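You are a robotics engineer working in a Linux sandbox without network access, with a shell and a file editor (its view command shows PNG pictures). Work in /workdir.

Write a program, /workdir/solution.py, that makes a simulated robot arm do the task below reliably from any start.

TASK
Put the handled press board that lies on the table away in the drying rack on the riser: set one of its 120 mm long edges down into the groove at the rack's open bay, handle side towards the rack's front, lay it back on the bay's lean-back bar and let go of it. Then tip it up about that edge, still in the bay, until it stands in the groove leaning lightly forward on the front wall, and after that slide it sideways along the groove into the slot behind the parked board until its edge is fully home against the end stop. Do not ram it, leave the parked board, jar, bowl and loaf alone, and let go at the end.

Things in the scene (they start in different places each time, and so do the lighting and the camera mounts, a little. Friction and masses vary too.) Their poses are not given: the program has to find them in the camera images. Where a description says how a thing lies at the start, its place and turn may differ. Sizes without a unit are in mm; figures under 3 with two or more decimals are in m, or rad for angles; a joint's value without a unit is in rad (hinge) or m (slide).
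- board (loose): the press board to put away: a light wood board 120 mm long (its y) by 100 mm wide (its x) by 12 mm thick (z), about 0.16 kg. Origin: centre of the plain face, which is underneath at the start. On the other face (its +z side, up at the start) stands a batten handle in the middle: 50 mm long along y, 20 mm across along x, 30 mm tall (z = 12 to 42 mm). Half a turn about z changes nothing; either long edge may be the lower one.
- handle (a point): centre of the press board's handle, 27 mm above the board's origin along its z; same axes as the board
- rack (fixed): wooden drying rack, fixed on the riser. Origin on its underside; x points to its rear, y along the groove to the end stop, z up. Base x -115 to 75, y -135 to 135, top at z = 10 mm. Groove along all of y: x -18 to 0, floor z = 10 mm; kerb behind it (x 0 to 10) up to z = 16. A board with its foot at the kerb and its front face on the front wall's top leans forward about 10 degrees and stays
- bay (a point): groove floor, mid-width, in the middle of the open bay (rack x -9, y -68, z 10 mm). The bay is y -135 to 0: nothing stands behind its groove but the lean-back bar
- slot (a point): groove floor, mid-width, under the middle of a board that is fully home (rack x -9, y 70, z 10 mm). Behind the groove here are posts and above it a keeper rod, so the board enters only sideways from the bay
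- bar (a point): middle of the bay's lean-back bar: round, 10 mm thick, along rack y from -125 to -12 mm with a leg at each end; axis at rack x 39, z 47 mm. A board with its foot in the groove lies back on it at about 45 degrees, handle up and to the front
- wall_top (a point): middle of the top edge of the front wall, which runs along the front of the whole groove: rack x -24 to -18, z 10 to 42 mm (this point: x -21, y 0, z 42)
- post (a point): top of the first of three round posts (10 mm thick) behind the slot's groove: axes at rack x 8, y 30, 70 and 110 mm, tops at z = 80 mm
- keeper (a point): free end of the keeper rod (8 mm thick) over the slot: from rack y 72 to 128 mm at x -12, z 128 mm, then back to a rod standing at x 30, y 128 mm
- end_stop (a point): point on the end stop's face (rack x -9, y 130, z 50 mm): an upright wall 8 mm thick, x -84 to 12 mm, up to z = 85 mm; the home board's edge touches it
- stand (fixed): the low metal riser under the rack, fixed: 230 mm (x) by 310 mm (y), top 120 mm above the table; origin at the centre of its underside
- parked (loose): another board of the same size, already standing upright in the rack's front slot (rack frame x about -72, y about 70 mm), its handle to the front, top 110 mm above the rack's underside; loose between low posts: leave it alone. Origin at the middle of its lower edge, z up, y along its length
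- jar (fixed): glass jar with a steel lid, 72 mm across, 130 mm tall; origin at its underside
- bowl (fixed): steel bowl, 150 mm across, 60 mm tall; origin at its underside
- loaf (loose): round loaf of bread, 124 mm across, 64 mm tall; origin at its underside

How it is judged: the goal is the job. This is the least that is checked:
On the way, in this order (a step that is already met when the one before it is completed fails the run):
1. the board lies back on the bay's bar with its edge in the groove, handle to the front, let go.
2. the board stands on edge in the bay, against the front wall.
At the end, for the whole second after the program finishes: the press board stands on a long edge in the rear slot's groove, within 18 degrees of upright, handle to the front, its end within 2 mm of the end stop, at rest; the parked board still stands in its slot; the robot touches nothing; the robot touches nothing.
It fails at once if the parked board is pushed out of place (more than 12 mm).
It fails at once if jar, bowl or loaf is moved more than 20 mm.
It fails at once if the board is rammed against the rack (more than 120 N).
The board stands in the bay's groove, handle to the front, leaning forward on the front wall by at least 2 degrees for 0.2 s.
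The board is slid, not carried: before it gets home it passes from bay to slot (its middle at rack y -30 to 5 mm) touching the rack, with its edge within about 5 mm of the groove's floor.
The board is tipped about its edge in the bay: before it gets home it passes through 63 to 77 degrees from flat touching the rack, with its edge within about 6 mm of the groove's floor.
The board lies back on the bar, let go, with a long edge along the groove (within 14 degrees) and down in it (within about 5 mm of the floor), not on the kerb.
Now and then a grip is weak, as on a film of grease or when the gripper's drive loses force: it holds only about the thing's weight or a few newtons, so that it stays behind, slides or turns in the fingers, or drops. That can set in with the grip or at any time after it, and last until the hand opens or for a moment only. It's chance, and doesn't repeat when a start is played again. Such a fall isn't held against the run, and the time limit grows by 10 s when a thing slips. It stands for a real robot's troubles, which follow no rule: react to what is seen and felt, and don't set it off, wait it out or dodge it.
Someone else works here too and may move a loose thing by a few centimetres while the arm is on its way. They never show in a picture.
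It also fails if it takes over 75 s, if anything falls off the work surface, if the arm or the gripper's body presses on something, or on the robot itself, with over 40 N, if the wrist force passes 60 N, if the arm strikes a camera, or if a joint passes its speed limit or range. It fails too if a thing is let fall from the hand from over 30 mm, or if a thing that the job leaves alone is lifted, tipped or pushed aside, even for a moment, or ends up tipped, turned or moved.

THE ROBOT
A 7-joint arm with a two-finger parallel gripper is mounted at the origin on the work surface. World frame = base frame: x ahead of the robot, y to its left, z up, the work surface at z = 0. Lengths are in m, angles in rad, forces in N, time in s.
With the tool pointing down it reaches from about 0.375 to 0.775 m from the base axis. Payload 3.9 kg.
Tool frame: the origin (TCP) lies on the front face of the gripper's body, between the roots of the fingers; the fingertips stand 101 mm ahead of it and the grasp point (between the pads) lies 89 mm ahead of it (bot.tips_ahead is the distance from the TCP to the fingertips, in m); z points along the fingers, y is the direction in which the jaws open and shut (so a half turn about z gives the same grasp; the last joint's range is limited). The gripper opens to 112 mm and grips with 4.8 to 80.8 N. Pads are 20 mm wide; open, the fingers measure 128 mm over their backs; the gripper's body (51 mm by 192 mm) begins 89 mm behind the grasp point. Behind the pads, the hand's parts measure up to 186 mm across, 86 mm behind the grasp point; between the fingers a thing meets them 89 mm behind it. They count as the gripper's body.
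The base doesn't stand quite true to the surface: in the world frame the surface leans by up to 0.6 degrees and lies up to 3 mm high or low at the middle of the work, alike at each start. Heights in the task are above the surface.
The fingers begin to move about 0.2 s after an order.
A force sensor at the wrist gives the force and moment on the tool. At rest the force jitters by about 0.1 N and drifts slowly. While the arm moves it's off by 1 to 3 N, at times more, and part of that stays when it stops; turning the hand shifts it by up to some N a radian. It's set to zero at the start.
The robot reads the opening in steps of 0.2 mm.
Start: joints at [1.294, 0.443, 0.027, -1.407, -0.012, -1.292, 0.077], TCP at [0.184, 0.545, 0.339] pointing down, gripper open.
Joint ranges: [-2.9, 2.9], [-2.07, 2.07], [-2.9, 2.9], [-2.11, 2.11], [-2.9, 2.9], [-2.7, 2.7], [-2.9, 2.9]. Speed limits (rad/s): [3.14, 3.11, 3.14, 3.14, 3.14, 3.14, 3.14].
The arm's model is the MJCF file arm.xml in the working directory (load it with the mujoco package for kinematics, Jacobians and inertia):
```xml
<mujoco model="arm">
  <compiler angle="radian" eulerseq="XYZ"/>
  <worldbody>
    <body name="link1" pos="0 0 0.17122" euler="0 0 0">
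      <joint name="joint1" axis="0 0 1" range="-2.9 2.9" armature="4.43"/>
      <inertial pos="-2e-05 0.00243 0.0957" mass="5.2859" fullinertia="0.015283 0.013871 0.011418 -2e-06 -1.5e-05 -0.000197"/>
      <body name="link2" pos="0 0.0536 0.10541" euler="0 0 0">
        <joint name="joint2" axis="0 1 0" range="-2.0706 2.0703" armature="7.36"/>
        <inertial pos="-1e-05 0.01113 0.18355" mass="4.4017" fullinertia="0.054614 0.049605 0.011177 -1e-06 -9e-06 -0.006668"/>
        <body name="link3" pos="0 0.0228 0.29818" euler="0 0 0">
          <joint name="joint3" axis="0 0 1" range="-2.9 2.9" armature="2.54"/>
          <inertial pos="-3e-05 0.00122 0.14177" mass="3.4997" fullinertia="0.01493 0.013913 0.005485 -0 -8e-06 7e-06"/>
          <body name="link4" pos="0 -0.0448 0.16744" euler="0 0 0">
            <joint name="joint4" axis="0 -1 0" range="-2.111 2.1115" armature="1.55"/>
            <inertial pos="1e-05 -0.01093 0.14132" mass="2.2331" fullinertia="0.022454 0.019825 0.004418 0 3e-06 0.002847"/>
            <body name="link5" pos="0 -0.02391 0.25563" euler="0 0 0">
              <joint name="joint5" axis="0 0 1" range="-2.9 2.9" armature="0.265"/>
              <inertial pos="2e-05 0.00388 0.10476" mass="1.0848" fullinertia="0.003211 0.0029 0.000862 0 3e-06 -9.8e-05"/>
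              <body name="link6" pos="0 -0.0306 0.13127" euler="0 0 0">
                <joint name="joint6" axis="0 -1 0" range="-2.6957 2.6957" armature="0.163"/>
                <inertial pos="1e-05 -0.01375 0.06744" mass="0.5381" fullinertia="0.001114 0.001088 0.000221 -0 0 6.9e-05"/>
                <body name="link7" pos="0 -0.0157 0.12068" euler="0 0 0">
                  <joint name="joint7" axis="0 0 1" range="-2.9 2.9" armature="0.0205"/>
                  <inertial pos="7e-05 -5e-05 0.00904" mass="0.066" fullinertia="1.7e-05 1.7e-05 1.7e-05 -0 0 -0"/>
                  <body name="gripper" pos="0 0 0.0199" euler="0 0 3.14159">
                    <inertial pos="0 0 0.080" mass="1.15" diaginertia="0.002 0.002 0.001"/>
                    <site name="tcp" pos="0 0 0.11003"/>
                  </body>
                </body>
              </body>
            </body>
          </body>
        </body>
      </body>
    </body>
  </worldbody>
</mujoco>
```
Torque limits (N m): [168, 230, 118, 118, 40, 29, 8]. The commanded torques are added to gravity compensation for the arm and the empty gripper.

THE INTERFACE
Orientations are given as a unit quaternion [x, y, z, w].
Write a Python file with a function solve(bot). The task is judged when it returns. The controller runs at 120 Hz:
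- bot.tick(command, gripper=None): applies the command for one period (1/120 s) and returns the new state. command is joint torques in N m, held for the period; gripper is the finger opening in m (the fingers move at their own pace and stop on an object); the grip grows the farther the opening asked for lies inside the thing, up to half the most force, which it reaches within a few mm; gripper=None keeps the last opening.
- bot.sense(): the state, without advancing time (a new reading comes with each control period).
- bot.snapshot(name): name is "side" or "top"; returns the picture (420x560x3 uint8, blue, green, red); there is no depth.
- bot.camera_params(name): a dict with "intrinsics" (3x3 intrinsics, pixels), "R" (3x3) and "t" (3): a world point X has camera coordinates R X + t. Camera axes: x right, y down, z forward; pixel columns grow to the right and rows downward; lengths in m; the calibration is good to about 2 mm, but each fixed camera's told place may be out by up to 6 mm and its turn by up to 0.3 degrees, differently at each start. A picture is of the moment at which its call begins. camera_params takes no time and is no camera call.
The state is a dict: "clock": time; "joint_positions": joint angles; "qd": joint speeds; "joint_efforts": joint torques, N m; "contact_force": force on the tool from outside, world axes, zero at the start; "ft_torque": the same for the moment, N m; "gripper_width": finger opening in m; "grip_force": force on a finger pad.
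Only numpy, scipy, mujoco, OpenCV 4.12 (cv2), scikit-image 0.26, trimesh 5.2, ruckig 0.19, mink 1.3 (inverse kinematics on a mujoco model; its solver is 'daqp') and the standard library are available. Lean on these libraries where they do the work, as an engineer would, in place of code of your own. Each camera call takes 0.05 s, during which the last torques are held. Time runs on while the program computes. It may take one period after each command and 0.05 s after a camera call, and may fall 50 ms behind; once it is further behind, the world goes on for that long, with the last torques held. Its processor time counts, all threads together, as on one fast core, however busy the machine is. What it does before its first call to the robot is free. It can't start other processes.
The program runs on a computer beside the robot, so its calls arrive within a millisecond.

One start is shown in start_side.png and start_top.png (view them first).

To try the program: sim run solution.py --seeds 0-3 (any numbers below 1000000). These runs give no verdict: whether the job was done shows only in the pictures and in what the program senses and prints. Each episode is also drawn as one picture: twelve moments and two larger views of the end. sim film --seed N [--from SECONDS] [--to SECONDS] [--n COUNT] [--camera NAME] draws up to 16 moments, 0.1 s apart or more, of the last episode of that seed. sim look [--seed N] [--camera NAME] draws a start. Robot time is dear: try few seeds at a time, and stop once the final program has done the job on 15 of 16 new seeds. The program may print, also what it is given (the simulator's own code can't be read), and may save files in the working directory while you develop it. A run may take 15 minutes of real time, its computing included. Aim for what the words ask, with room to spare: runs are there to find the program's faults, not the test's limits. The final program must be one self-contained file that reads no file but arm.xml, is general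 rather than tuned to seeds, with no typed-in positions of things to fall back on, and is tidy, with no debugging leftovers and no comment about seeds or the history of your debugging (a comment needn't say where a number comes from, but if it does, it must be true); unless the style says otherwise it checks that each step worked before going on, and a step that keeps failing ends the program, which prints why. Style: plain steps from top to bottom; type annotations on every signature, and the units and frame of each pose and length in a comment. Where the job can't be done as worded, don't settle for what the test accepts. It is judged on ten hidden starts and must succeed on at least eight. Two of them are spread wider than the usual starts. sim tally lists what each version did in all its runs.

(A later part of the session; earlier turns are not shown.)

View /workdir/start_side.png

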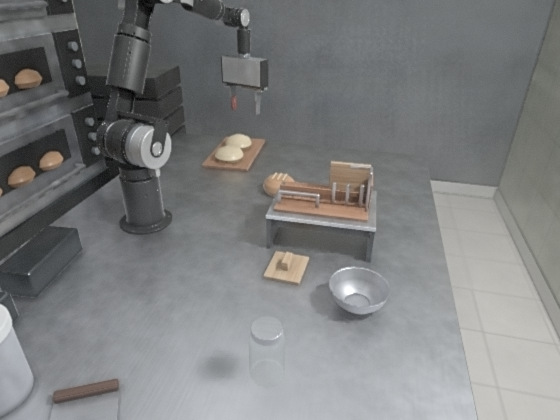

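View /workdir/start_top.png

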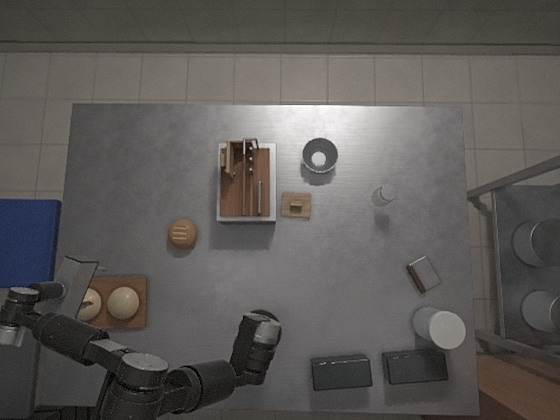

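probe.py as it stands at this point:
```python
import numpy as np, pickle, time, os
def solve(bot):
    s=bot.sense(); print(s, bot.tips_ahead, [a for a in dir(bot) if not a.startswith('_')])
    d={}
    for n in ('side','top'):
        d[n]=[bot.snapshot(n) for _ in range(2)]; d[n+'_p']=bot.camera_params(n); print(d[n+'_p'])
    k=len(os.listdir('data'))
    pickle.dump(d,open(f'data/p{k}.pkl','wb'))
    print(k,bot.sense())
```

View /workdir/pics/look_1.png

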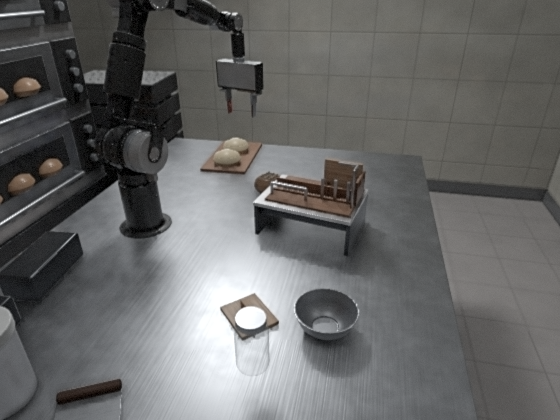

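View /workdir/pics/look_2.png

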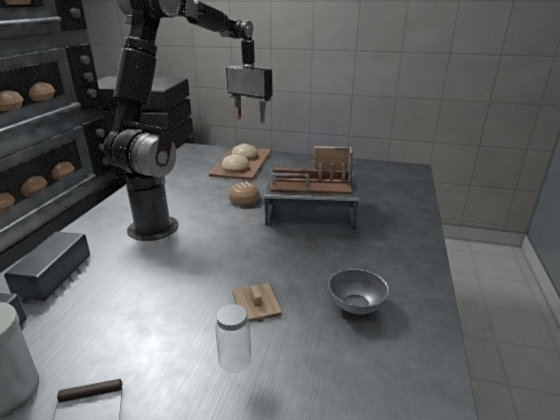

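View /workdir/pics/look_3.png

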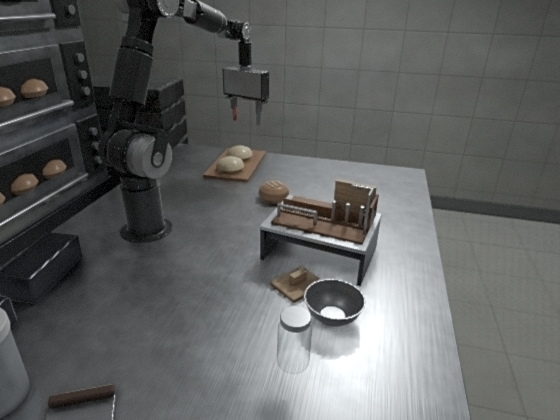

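```bash
cd /workdir; rm data/*; cat > probe.py <<'E'
import numpy as np, pickle, hashlib
def solve(bot):
    d={}
    for n in ('side','top'):
        d[n]=[bot.snapshot(n) for _ in range(3)]; d[n+'_p']=bot.camera_params(n)
    k=hashlib.md5(d['top_p']['R'].tobytes()).hexdigest()[:8]
    pickle.dump(d,open(f'data/{k}.pkl','wb'))
    print('KEY',k)
E
sim run probe.py --seeds 0-15 > probe.log; python3 - <<'E'
import re,os
t=open('probe.log').read()
for s,k in re.findall(r'seed (\d+):.*?KEY (\w+)',t,re.S): os.rename(f'data/{k}.pkl',f'data/s{s}.pkl')
import pickle,cv2,numpy as np
ims=[];ims2=[]
for s in range(16):
    d=pickle.load(open(f'data/s{s}.pkl','rb'))
    ims.append(d['top'][0][90:320,130:450]); ims2.append(d['side'][0][130:400,170:450])
g=lambda a:np.vstack([np.hstack(a[i*4:i*4+4]) for i in range(4)])
cv2.imwrite('m_top.png',cv2.resize(g(ims),None,fx=1.4,fy=1.4,interpolation=cv2.INTER_CUBIC));cv2.imwrite('m_side.png',cv2.resize(g(ims2),None,fx=1.4,fy=1.4,interpolation=cv2.INTER_CUBIC))
print(np.std(d['top'][0].astype(float)-d['top'][1]))
for n in('top','side'):p=d[n+'_p'];print(-p['R'].T@p['t'])
E
```

View /workdir/m_top.png

View /workdir/m_side.png

```text
3.1450656792794063
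[ 0.31690932 -0.08013756  1.46815946]
[ 0.72798559 -1.05145377  0.70686446]
```

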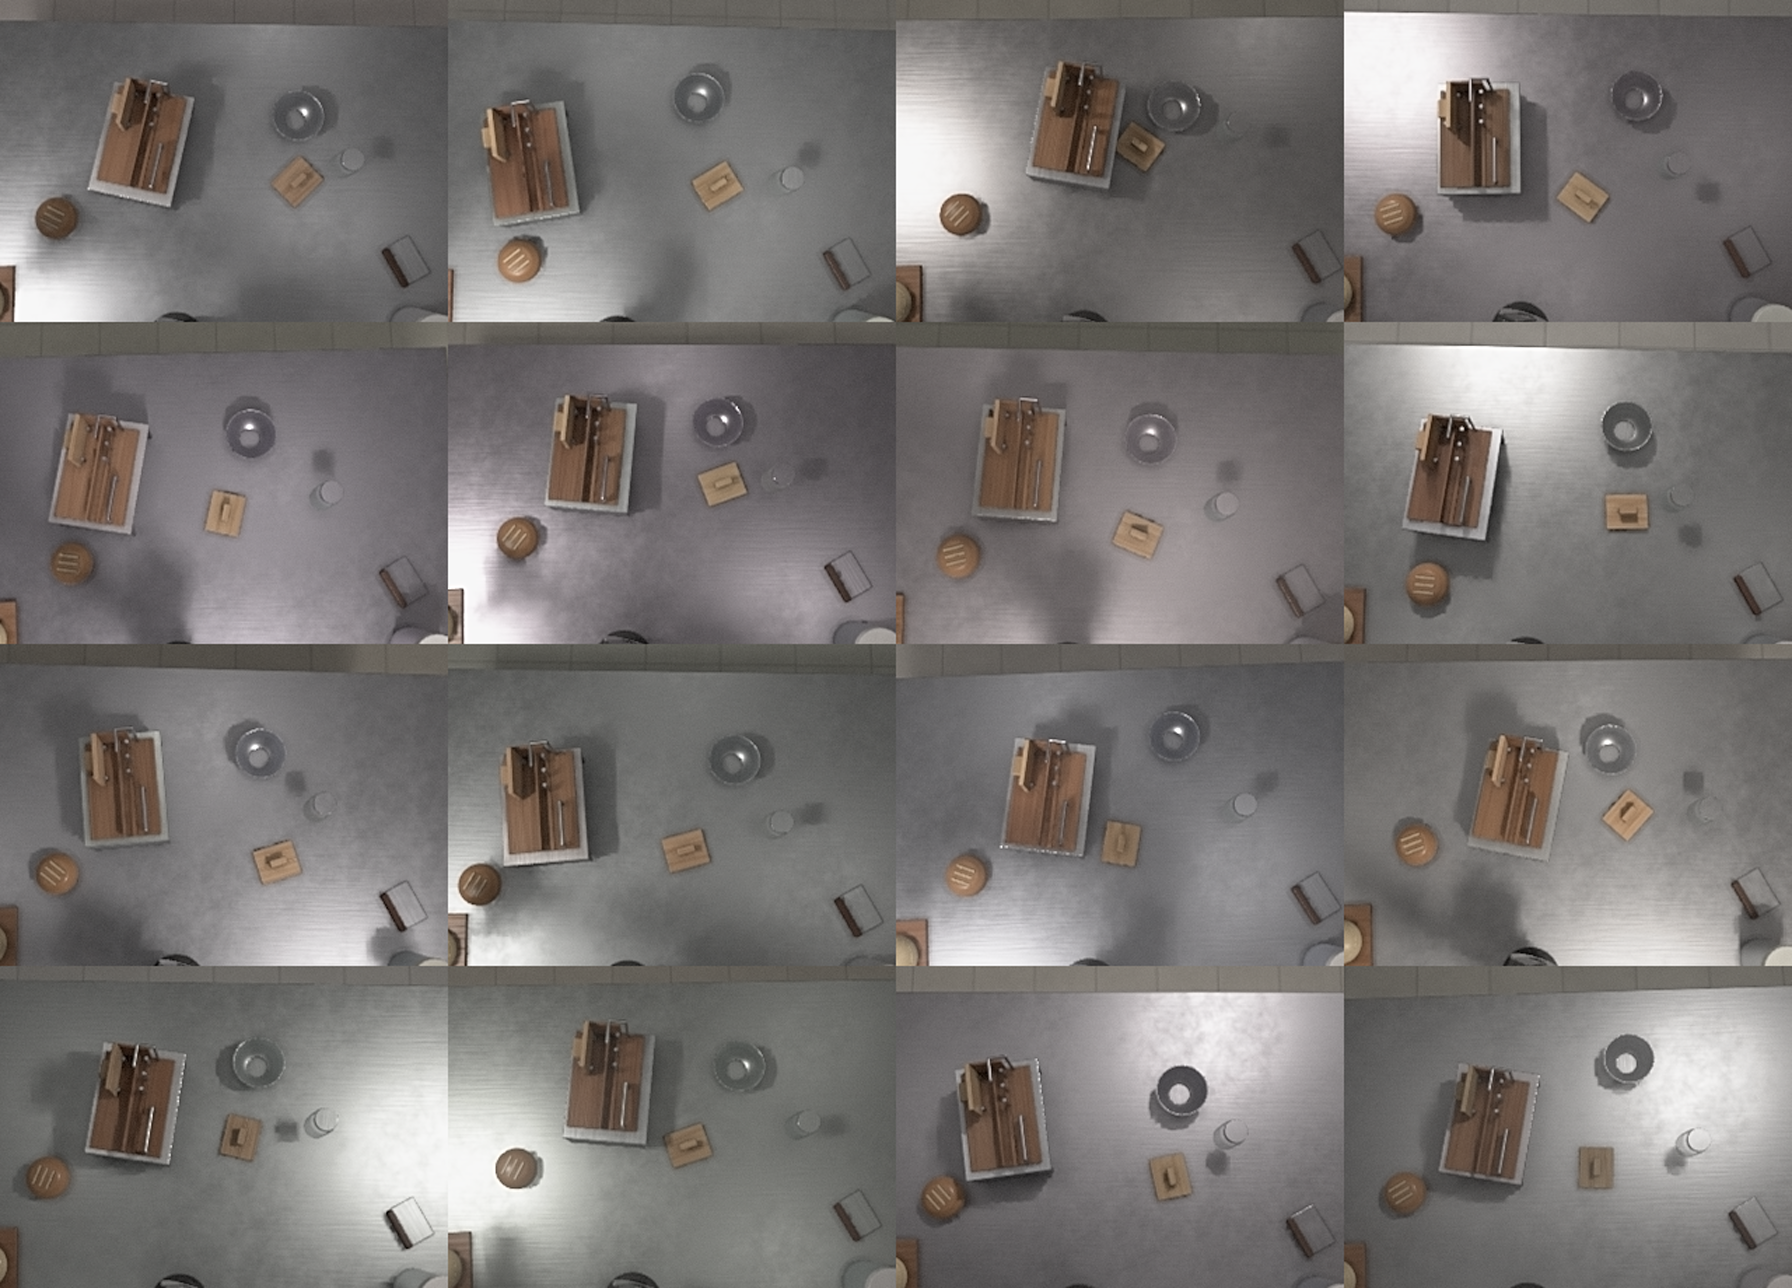

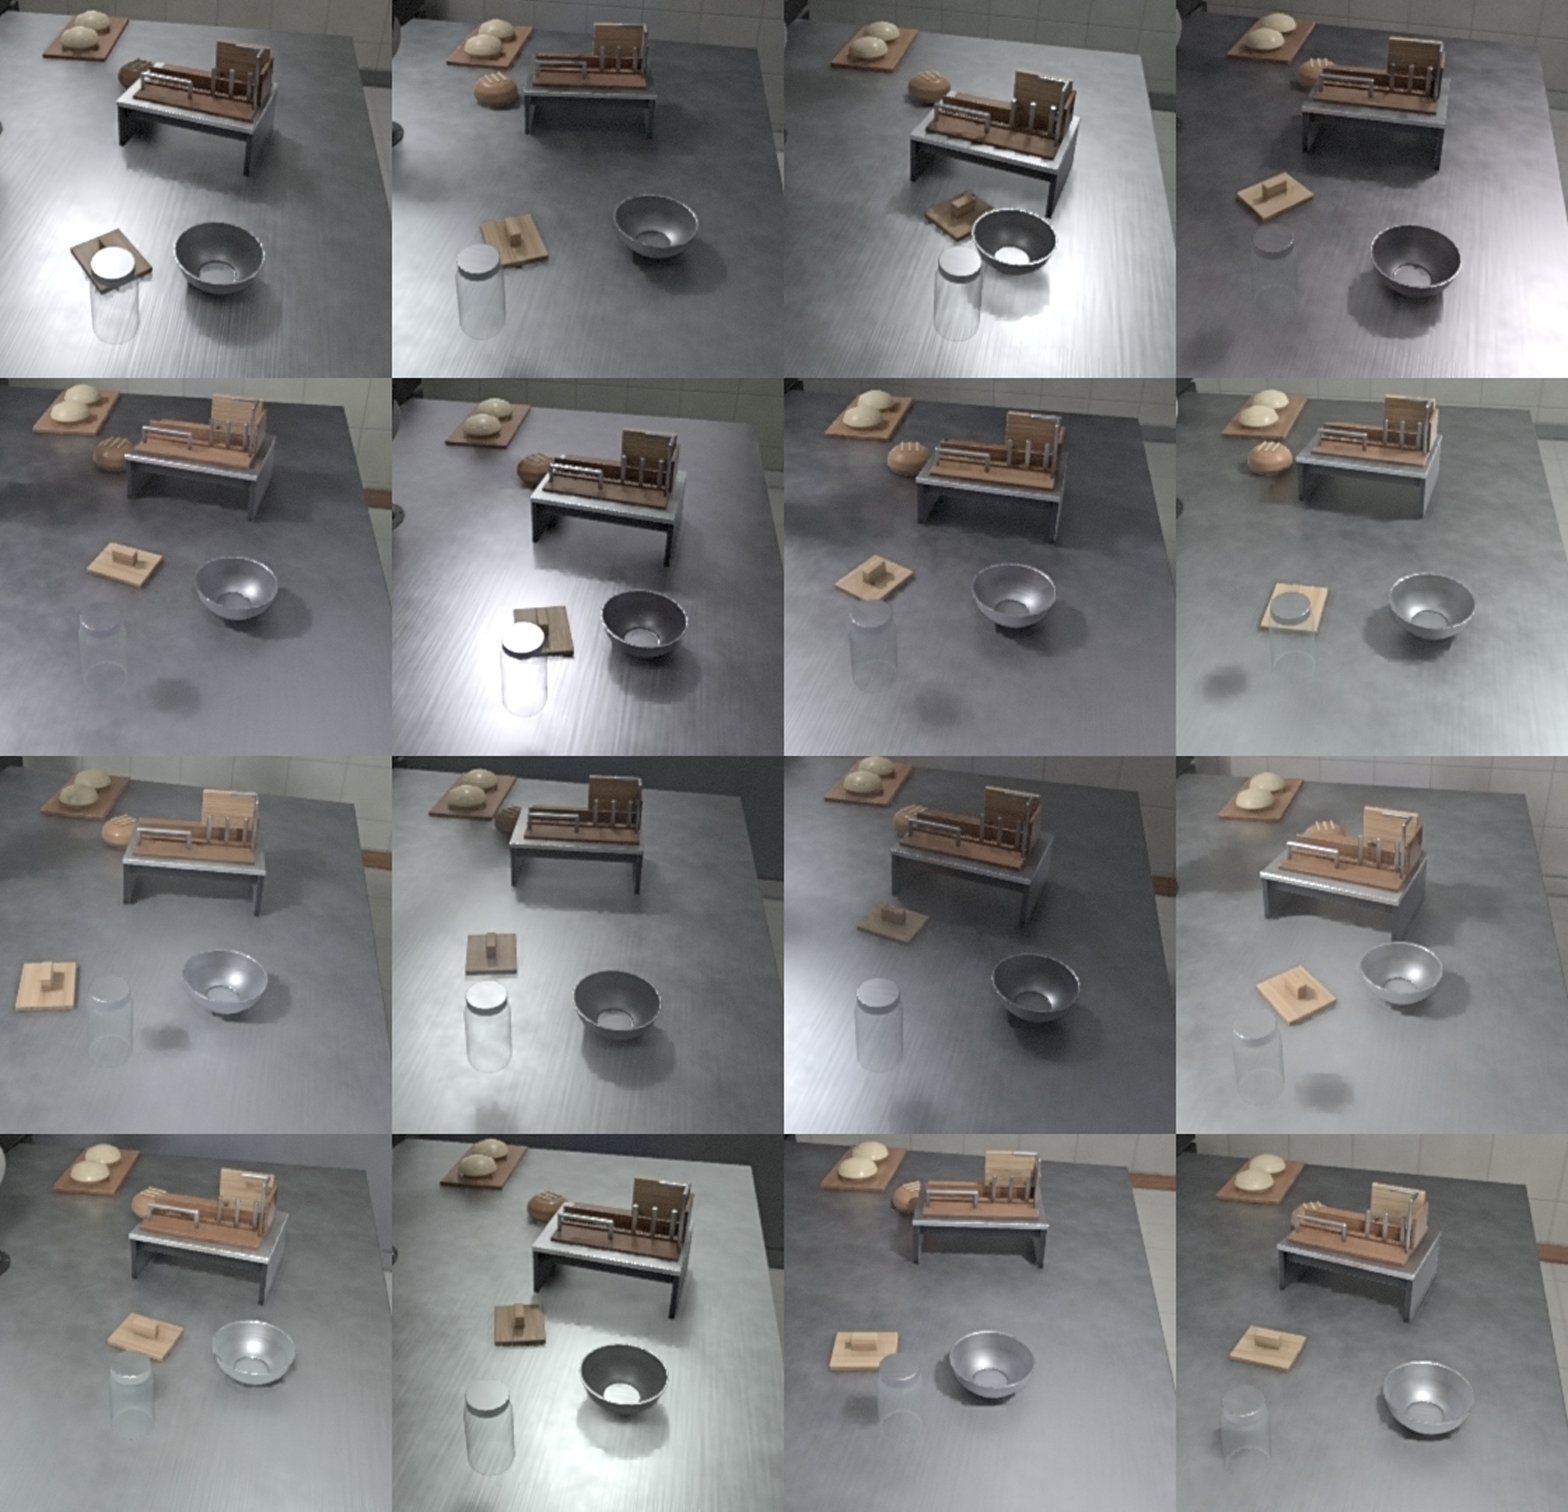

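```bash
cd /workdir; python3 - <<'E'
import pickle,cv2,numpy as np
def L(s,n): 
    d=pickle.load(open(f'data/s{s}.pkl','rb')); return np.mean(d[n],0).astype(np.uint8)
z=lambda a,f:cv2.resize(a,None,fx=f,fy=f,interpolation=cv2.INTER_CUBIC)
a=z(L(10,'top')[130:260,190:320],6); b=z(L(11,'side')[150:280,215:345+20][:,20:],6)
c=z(L(11,'side')[10:140,180:310],6); d=z(L(2,'top')[120:250,210:340],6)
cv2.imwrite('z.png',np.vstack([np.hstack([a,b]),np.hstack([c,d])]))
rows=[]
for s in (0,2,5,8,10,13):
    r=[]
    for n,sl in(('top',np.s_[110:290,140:400]),('side',np.s_[150:330,170:430])):
        im=L(s,n)[sl].astype(np.float32)+4
        l=np.log(im); rb=l[...,2]-l[...,0]; h=(l[...,1]-l[...,0])/np.maximum(rb,.1)
        r+= [np.clip(rb*280,0,255),np.clip(h*300,0,255)*(rb>.2)]
    rows.append(np.hstack(r))
cv2.imwrite('z2.png',z(cv2.applyColorMap(np.vstack(rows).astype(np.uint8),cv2.COLORMAP_TURBO),1.6))
E
```

View /workdir/z.png

View /workdir/z2.png

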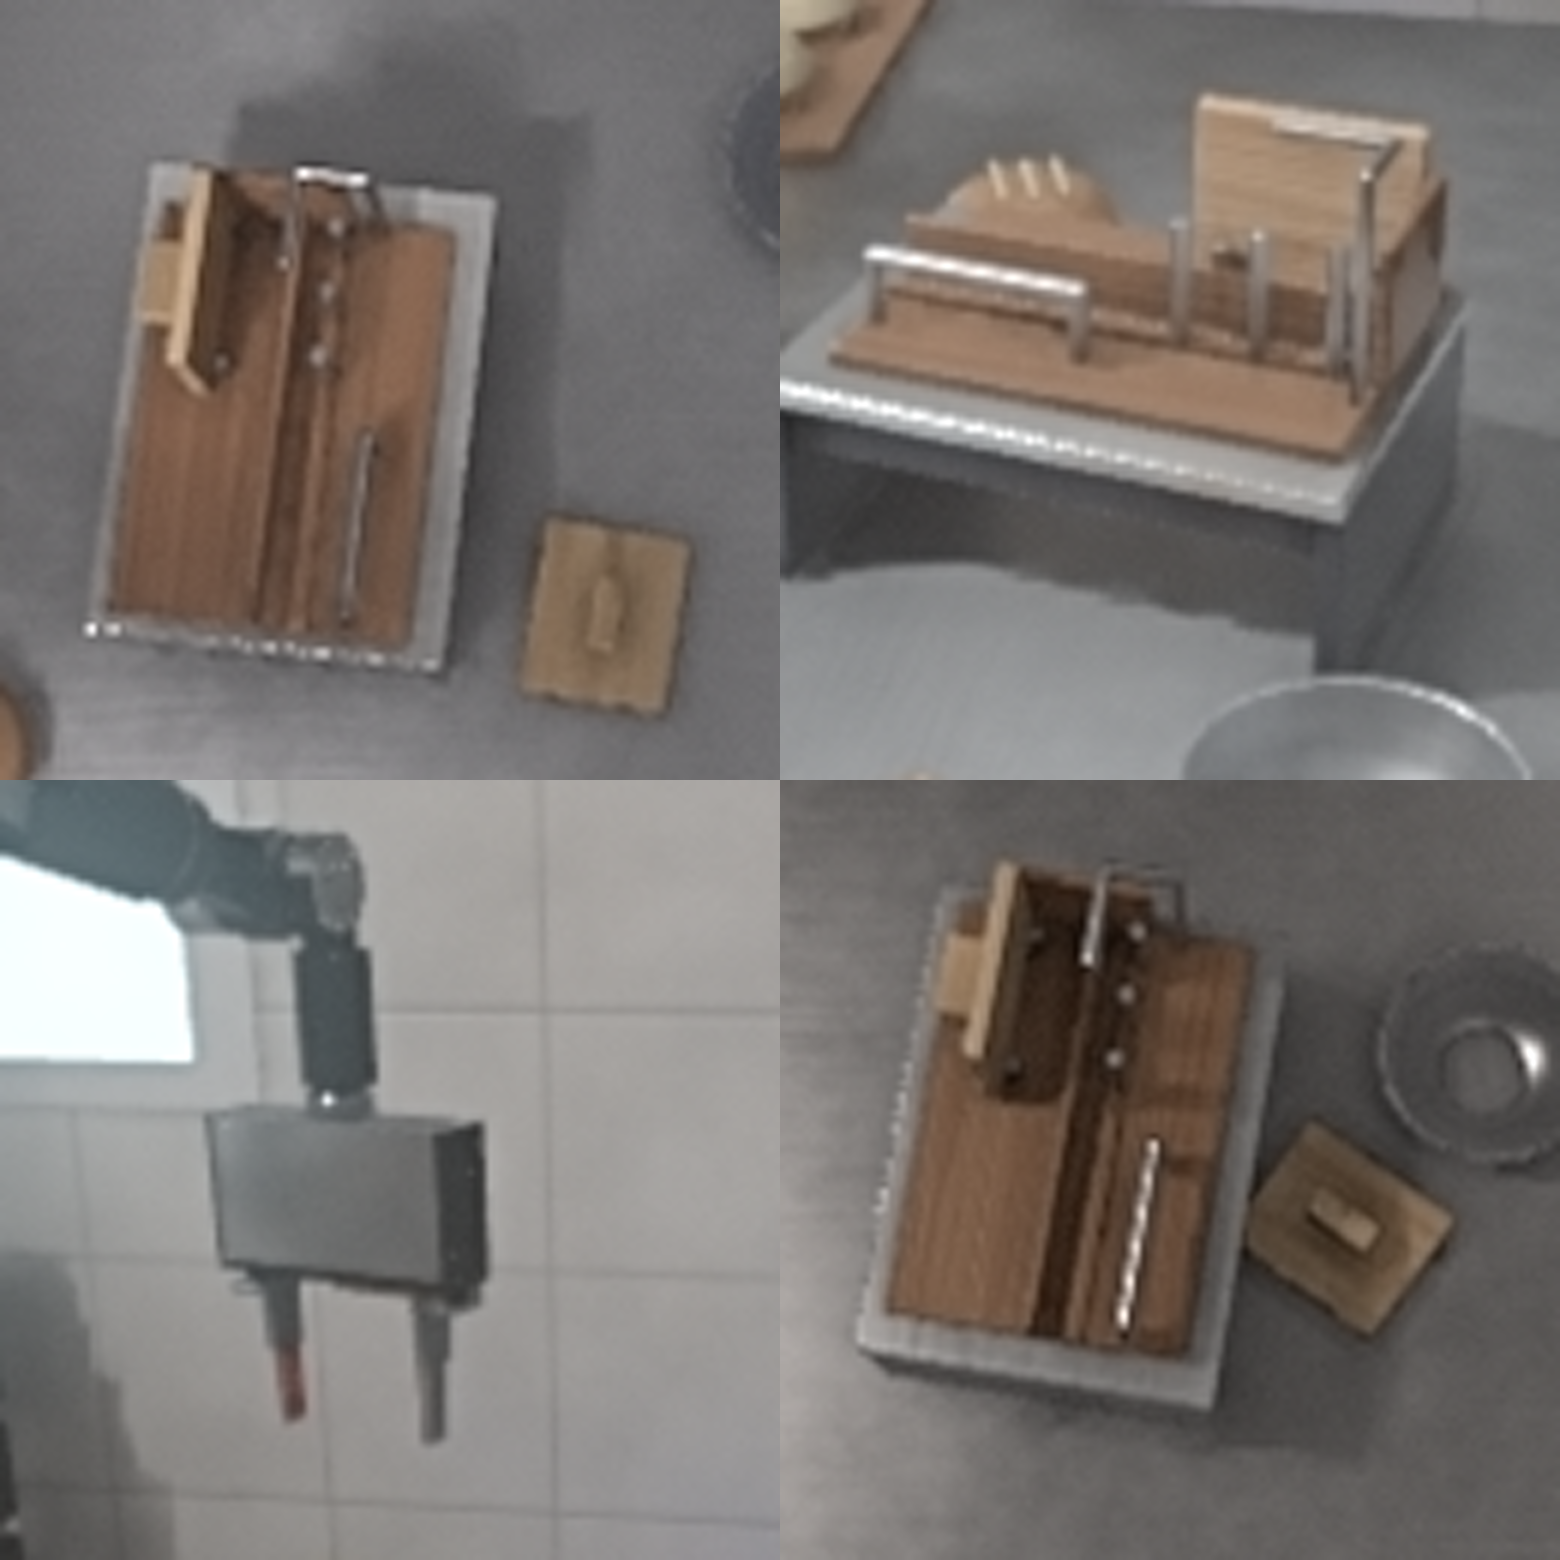

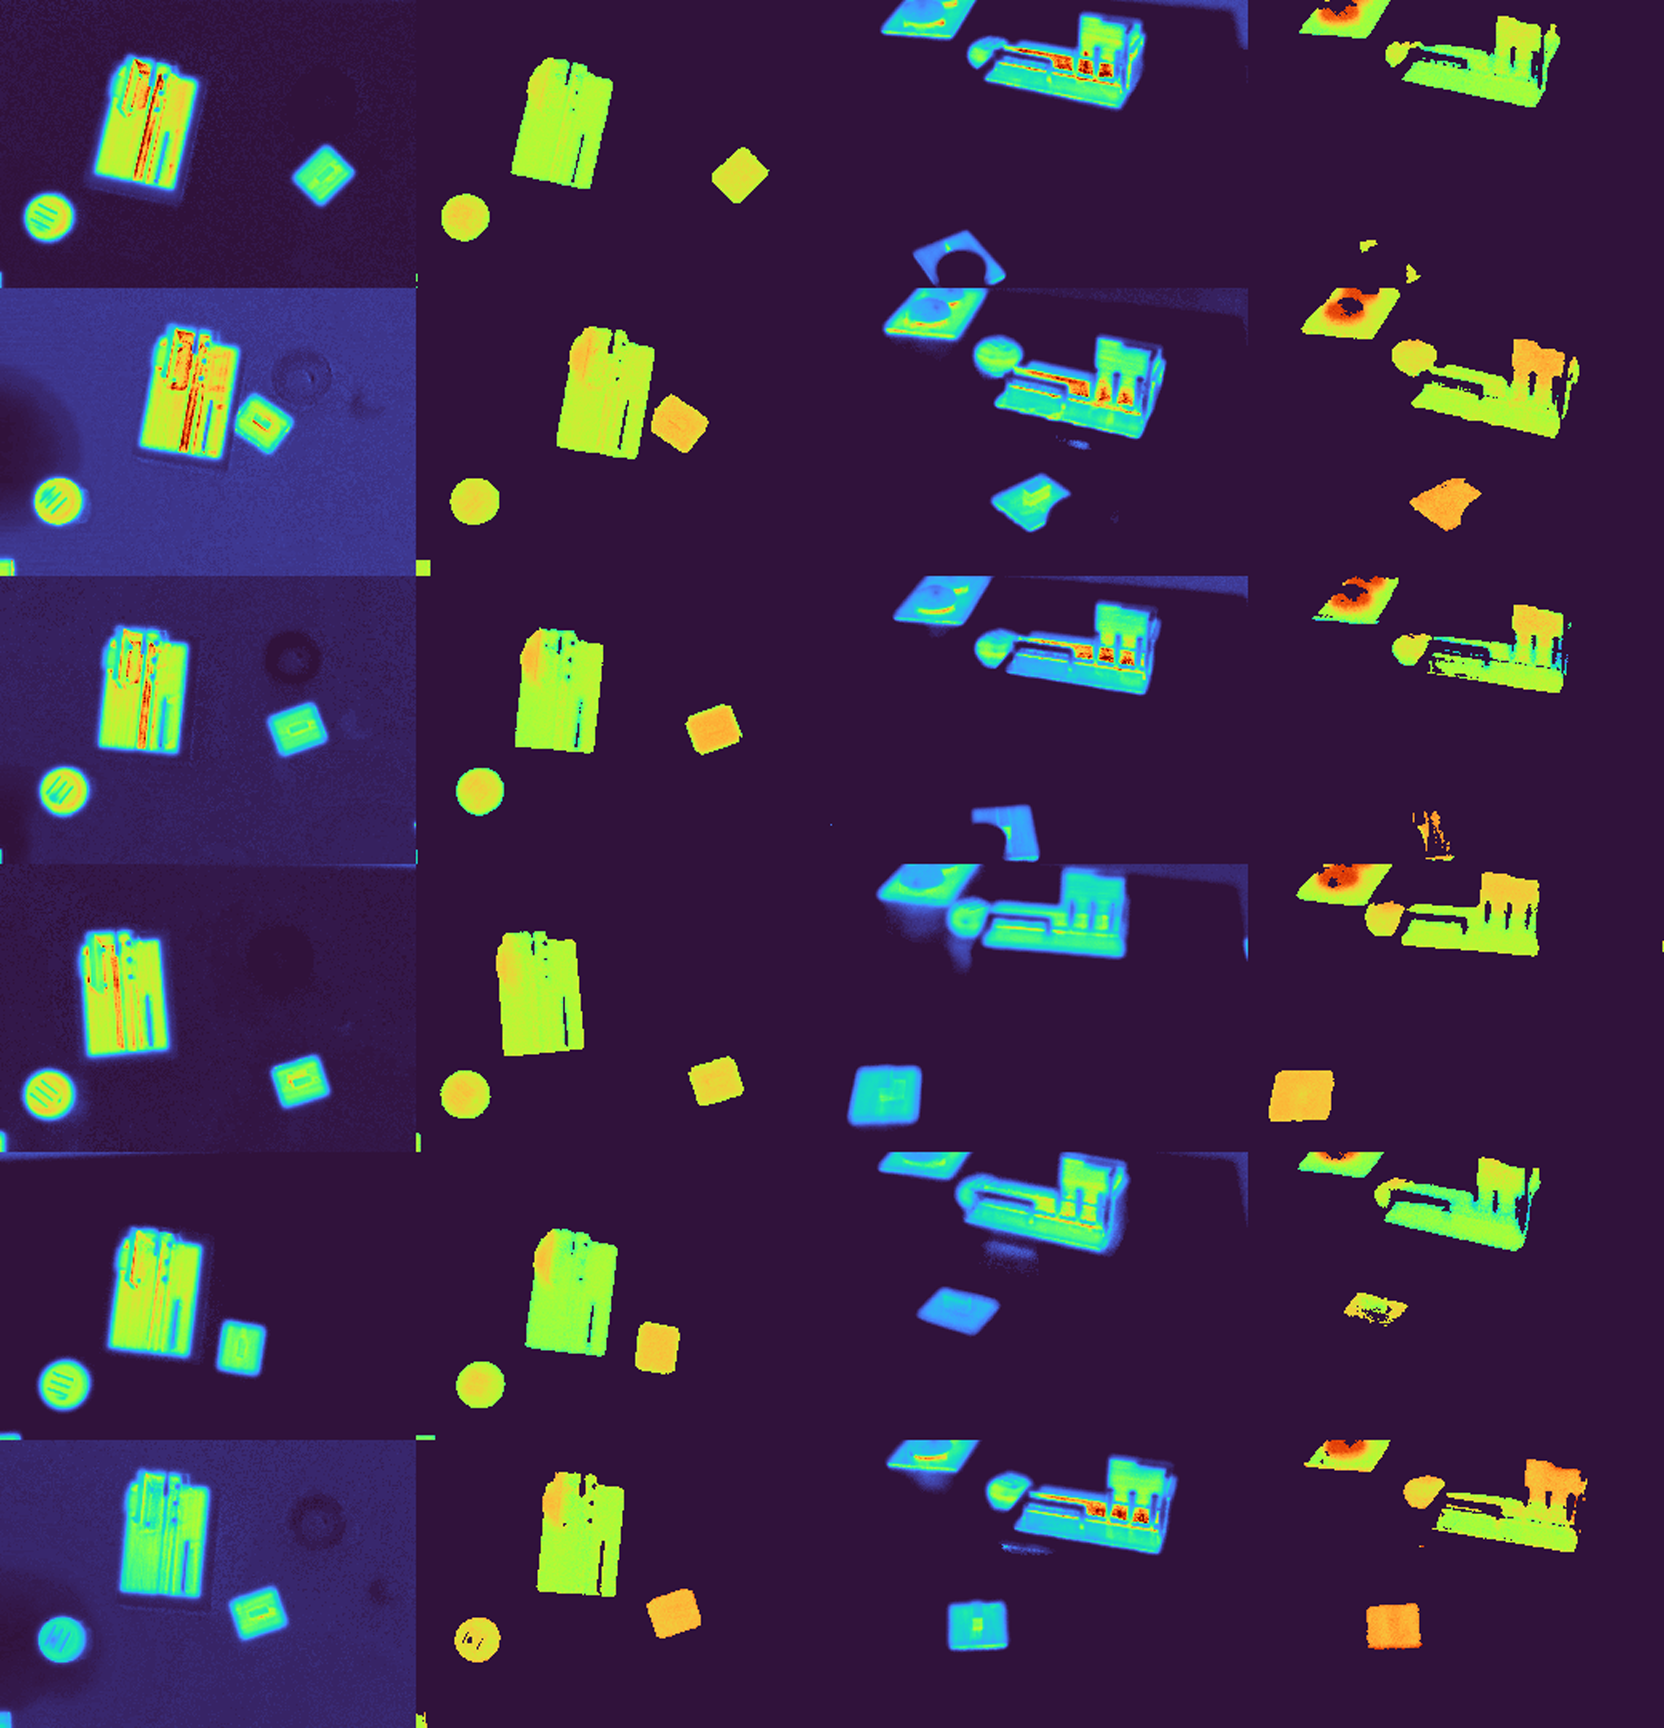

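```bash
cd /workdir; cat > vis.py <<'E'
from __future__ import annotations

import itertools
from dataclasses import dataclass
from typing import Any, Callable

import cv2
import mink
import mujoco
import numpy as np
import ruckig
from scipy.optimize import differential_evolution
from scipy.spatial.transform import Rotation

cv2.setNumThreads(1)

Array = np.ndarray
Box = tuple[tuple[float, float], tuple[float, float], tuple[float, float]]  # x, y, z ranges, m

# Board frame, m.
SLAB: Box = ((-0.050, 0.050), (-0.060, 0.060), (0.0, 0.012))
HANDLE: Box = ((-0.010, 0.010), (-0.025, 0.025), (0.012, 0.042))

# Rack frame, m.
BASE: Box = ((-0.115, 0.075), (-0.135, 0.135), (0.0, 0.010))
WALL: Box = ((-0.024, -0.018), (-0.135, 0.135), (0.010, 0.042))
END_STOP: Box = ((-0.084, 0.012), (0.130, 0.138), (0.010, 0.085))
PARKED: Box = ((-0.078, -0.066), (0.010, 0.130), (0.010, 0.110))
PARKED_HANDLE: Box = ((-0.108, -0.078), (0.045, 0.095), (0.050, 0.070))
RISER: Box = ((-0.135, 0.095), (-0.155, 0.155), (-0.120, 0.0))
RISER_HEIGHT = 0.120
JAR_RADIUS, JAR_HEIGHT = 0.036, 0.130


def pose(xyz: Any = (0, 0, 0), rotvec: Any = (0, 0, 0)) -> Array:
    """4x4 pose(s) from a translation (m) and a rotation vector (rad); both may be stacked."""
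    xyz, rotvec = np.broadcast_arrays(np.asarray(xyz, float), np.asarray(rotvec, float))
    result = np.zeros(xyz.shape[:-1] + (4, 4))
    result[..., :3, :3] = Rotation.from_rotvec(rotvec.copy()).as_matrix()
    result[..., :3, 3] = xyz
    result[..., 3, 3] = 1.0
    return result


def apply(frame: Array, points: Any) -> Array:
    """Points (m) given in `frame`, expressed in that frame's parent."""
    return np.asarray(points) @ frame[:3, :3].T + frame[:3, 3]


def corners(box: Box) -> Array:
    """The eight corners of a box, m, in the box's frame."""
    return np.array(list(itertools.product(*box)))


def cells(span: tuple[float, float], step: float) -> Array:
    """Centres of equal cells, about `step` m long, that fill `span` (m)."""
    count = max(1, round((span[1] - span[0]) / step))
    return span[0] + (np.arange(count) + 0.5) * (span[1] - span[0]) / count


class Shape:
    """Sample points on the faces and edges of a box; m, in the box's frame."""

    def __init__(self, box: Box, step: float) -> None:
        faces, edges = [], []
        axes, size = np.eye(3), np.ptp(box, axis=1)
        for i, j, k in ((0, 1, 2), (1, 2, 0), (2, 0, 1)):
            along_j, along_k = cells(box[j], step), cells(box[k], step)
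            length = size[k] / len(along_k)
            area = length * size[j] / len(along_j)
            for side in (0, 1):
                level, normal = box[i][side] * axes[i], (2 * side - 1) * axes[i]
                for c in along_k:
                    faces += [(level + b * axes[j] + c * axes[k], normal * area) for b in along_j]
                    edges += [(level + box[j][end] * axes[j] + c * axes[k], length * axes[k],
                               normal, (2 * end - 1) * axes[j]) for end in (0, 1)]
        self.face_points, self.face_areas = np.array(faces, np.float32).transpose(1, 0, 2)
        self.edge_points, self.edge_steps, *self.edge_normals = np.array(edges, np.float32).transpose(1, 0, 2)


@dataclass
class Camera:
    """Pinhole camera: a world point X (m) has camera coordinates R X + t."""

    K: Array
    R: Array
    t: Array

    @property
    def centre(self) -> Array:
        """Optical centre, m, world frame."""
        return -self.R.T @ self.t

    def project(self, points: Array) -> Array:
        """Pixels of world points (m)."""
        image = (points @ self.R.T + self.t) @ self.K.T
        return image[..., :2] / image[..., 2:]

    def lift(self, pixels: Array, height: float) -> Array:
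        """World points (m) at `height` (m) that are seen at the pixels."""
        rays = np.insert(np.asarray(pixels, float), 2, 1.0, axis=-1) @ np.linalg.inv(self.K).T @ self.R
        return self.centre + rays * (height - self.centre[2]) / rays[..., 2:]


def lookup(image: Array, pixels: Array) -> Array:
    """Bilinear samples of an image at an (n, m, 2) array of pixels."""
    return cv2.remap(image, np.ascontiguousarray(pixels, np.float32), None, cv2.INTER_LINEAR)


BOARD_HUE = 0.5


class View:
    """One picture, reduced to the maps that shapes are matched against."""

    def __init__(self, camera: Camera, picture: Array) -> None:
        self.camera = camera
        image = picture.astype(np.float32)
        ahead = np.array(list(itertools.product(cells((0.3, 0.8), 0.02), cells((-0.5, 0.5), 0.02), [0.0])))
        table = lookup(image, camera.project(ahead)[None])[0] + 1.0
        tint = np.median(table / table.mean(axis=1, keepdims=True), axis=0)
        blue, green, red = cv2.split(cv2.GaussianBlur(image, (0, 0), 0.7) / tint)
        warmth = red - blue
        self.warmth=warmth
        plateau = np.maximum(cv2.dilate(warmth, np.ones((7, 7))), 8.0 + 0.12 * green)
        self.wood = np.clip(4.0 * (warmth / plateau - 0.5), -1.0, 1.0)  # +1 on wood, -1 on grey
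        self.hue = (green - blue) / np.maximum(warmth, 1.0)
        self.pale = np.minimum(self.wood, np.clip((self.hue - BOARD_HUE) / 0.04, -1.0, 1.0))
        light = np.log(blue + green + red + 30.0)
        slope = cv2.merge([cv2.Scharr(light, -1, 1, 0, scale=1 / 32), cv2.Scharr(light, -1, 0, 1, scale=1 / 32)])
        strongest = cv2.dilate(cv2.magnitude(slope[..., 0], slope[..., 1]), np.ones((5, 5)))
        self.slope = slope / (strongest + 0.04)[..., None]
E
cat > t0.py <<'E'
from vis import *
import pickle,time
def load(s):
    d=pickle.load(open(f'data/s{s}.pkl','rb'))
    return {n:View(Camera(d[n+'_p']['intrinsics'].copy(),d[n+'_p']['R'],d[n+'_p']['t']),d[n][0]) for n in('top','side')},d
if __name__=='__main__':
  rows=[]
  for s in range(16):
    t=time.time();v,d=load(s);t=time.time()-t
    T=v['top']
    n,lab,st,c=cv2.connectedComponentsWithStats((T.wood>0).astype(np.uint8))
    print(s,round(t,3),[(int(st[i,4]),T.camera.lift(c[i],0.01)[:2].round(2).tolist(),round(float(np.median(T.hue[lab==i])),2),int(np.median(T.warmth[lab==i]))) for i in range(1,n) if st[i,4]>300 and 100<c[i][1]<280 and 140<c[i][0]<450])
    r=[]
    for n,sl in(('top',np.s_[110:290,140:400]),('side',np.s_[150:330,170:430])):
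        r+=[v[n].wood[sl]*127+127,np.clip((v[n].hue[sl]-.2)*400,0,255)*(v[n].wood[sl]>0)]
    rows.append(np.hstack(r))
  cv2.imwrite('z2.png',cv2.applyColorMap(np.hstack([np.vstack(rows[:8]),np.vstack(rows[8:])]).astype(np.uint8),cv2.COLORMAP_TURBO))
E
python3 t0.py
```

View /workdir/z2.png

```text
0 0.041 [(3719, [0.59, 0.11], 0.39, 38), (723, [0.46, -0.35], 0.47, 41), (684, [0.35, 0.36], 0.45, 30)]
1 0.033 [(3953, [0.52, 0.29], 0.36, 38), (722, [0.45, -0.27], 0.52, 49), (725, [0.23, 0.29], 0.44, 58)]
2 0.012 [(3647, [0.63, 0.03], 0.42, 33), (723, [0.56, -0.16], 0.52, 27), (673, [0.36, 0.36], 0.45, 41)]
3 0.017 [(3521, [0.57, 0.14], 0.46, 28), (722, [0.39, -0.18], 0.6, 43), (676, [0.33, 0.37], 0.5, 44)]
4 0.014 [(3678, [0.58, 0.23], 0.45, 45), (705, [0.44, -0.14], 0.58, 50), (686, [0.31, 0.31], 0.5, 36)]
5 0.013 [(3555, [0.61, 0.11], 0.47, 35), (695, [0.51, -0.29], 0.65, 43), (656, [0.35, 0.31], 0.51, 44)]
6 0.015 [(3781, [0.61, 0.16], 0.47, 36), (757, [0.39, -0.19], 0.57, 41), (729, [0.32, 0.32], 0.5, 41)]
7 0.017 [(3599, [0.55, 0.24], 0.36, 31), (732, [0.45, -0.28], 0.49, 44), (723, [0.22, 0.28], 0.44, 43)]
8 0.021 [(3661, [0.57, 0.18], 0.42, 36), (718, [0.35, -0.29], 0.51, 49), (679, [0.31, 0.35], 0.46, 46)]
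9 0.017 [(3789, [0.55, 0.28], 0.39, 35), (732, [0.4, -0.16], 0.45, 45), (698, [0.3, 0.44], 0.44, 34)]
10 0.012 [(3675, [0.55, 0.12], 0.39, 40), (725, [0.41, -0.1], 0.53, 41), (665, [0.33, 0.36], 0.45, 52)]
11 0.015 [(3596, [0.53, 0.04], 0.42, 43), (707, [0.46, -0.29], 0.49, 54), (652, [0.37, 0.34], 0.45, 48)]
12 0.017 [(3691, [0.58, 0.15], 0.36, 29), (718, [0.48, -0.16], 0.45, 33), (716, [0.35, 0.39], 0.42, 37)]
13 0.019 [(3559, [0.66, 0.08], 0.33, 26), (709, [0.45, -0.16], 0.46, 35), (637, [0.4, 0.34], 0.4, 30)]
14 0.016 [(3681, [0.56, 0.25], 0.43, 30), (741, [0.39, -0.25], 0.57, 37), (708, [0.33, 0.4], 0.47, 41)]
15 0.016 [(3647, [0.55, 0.11], 0.38, 27), (706, [0.41, -0.21], 0.53, 27), (678, [0.35, 0.35], 0.45, 33)]
```

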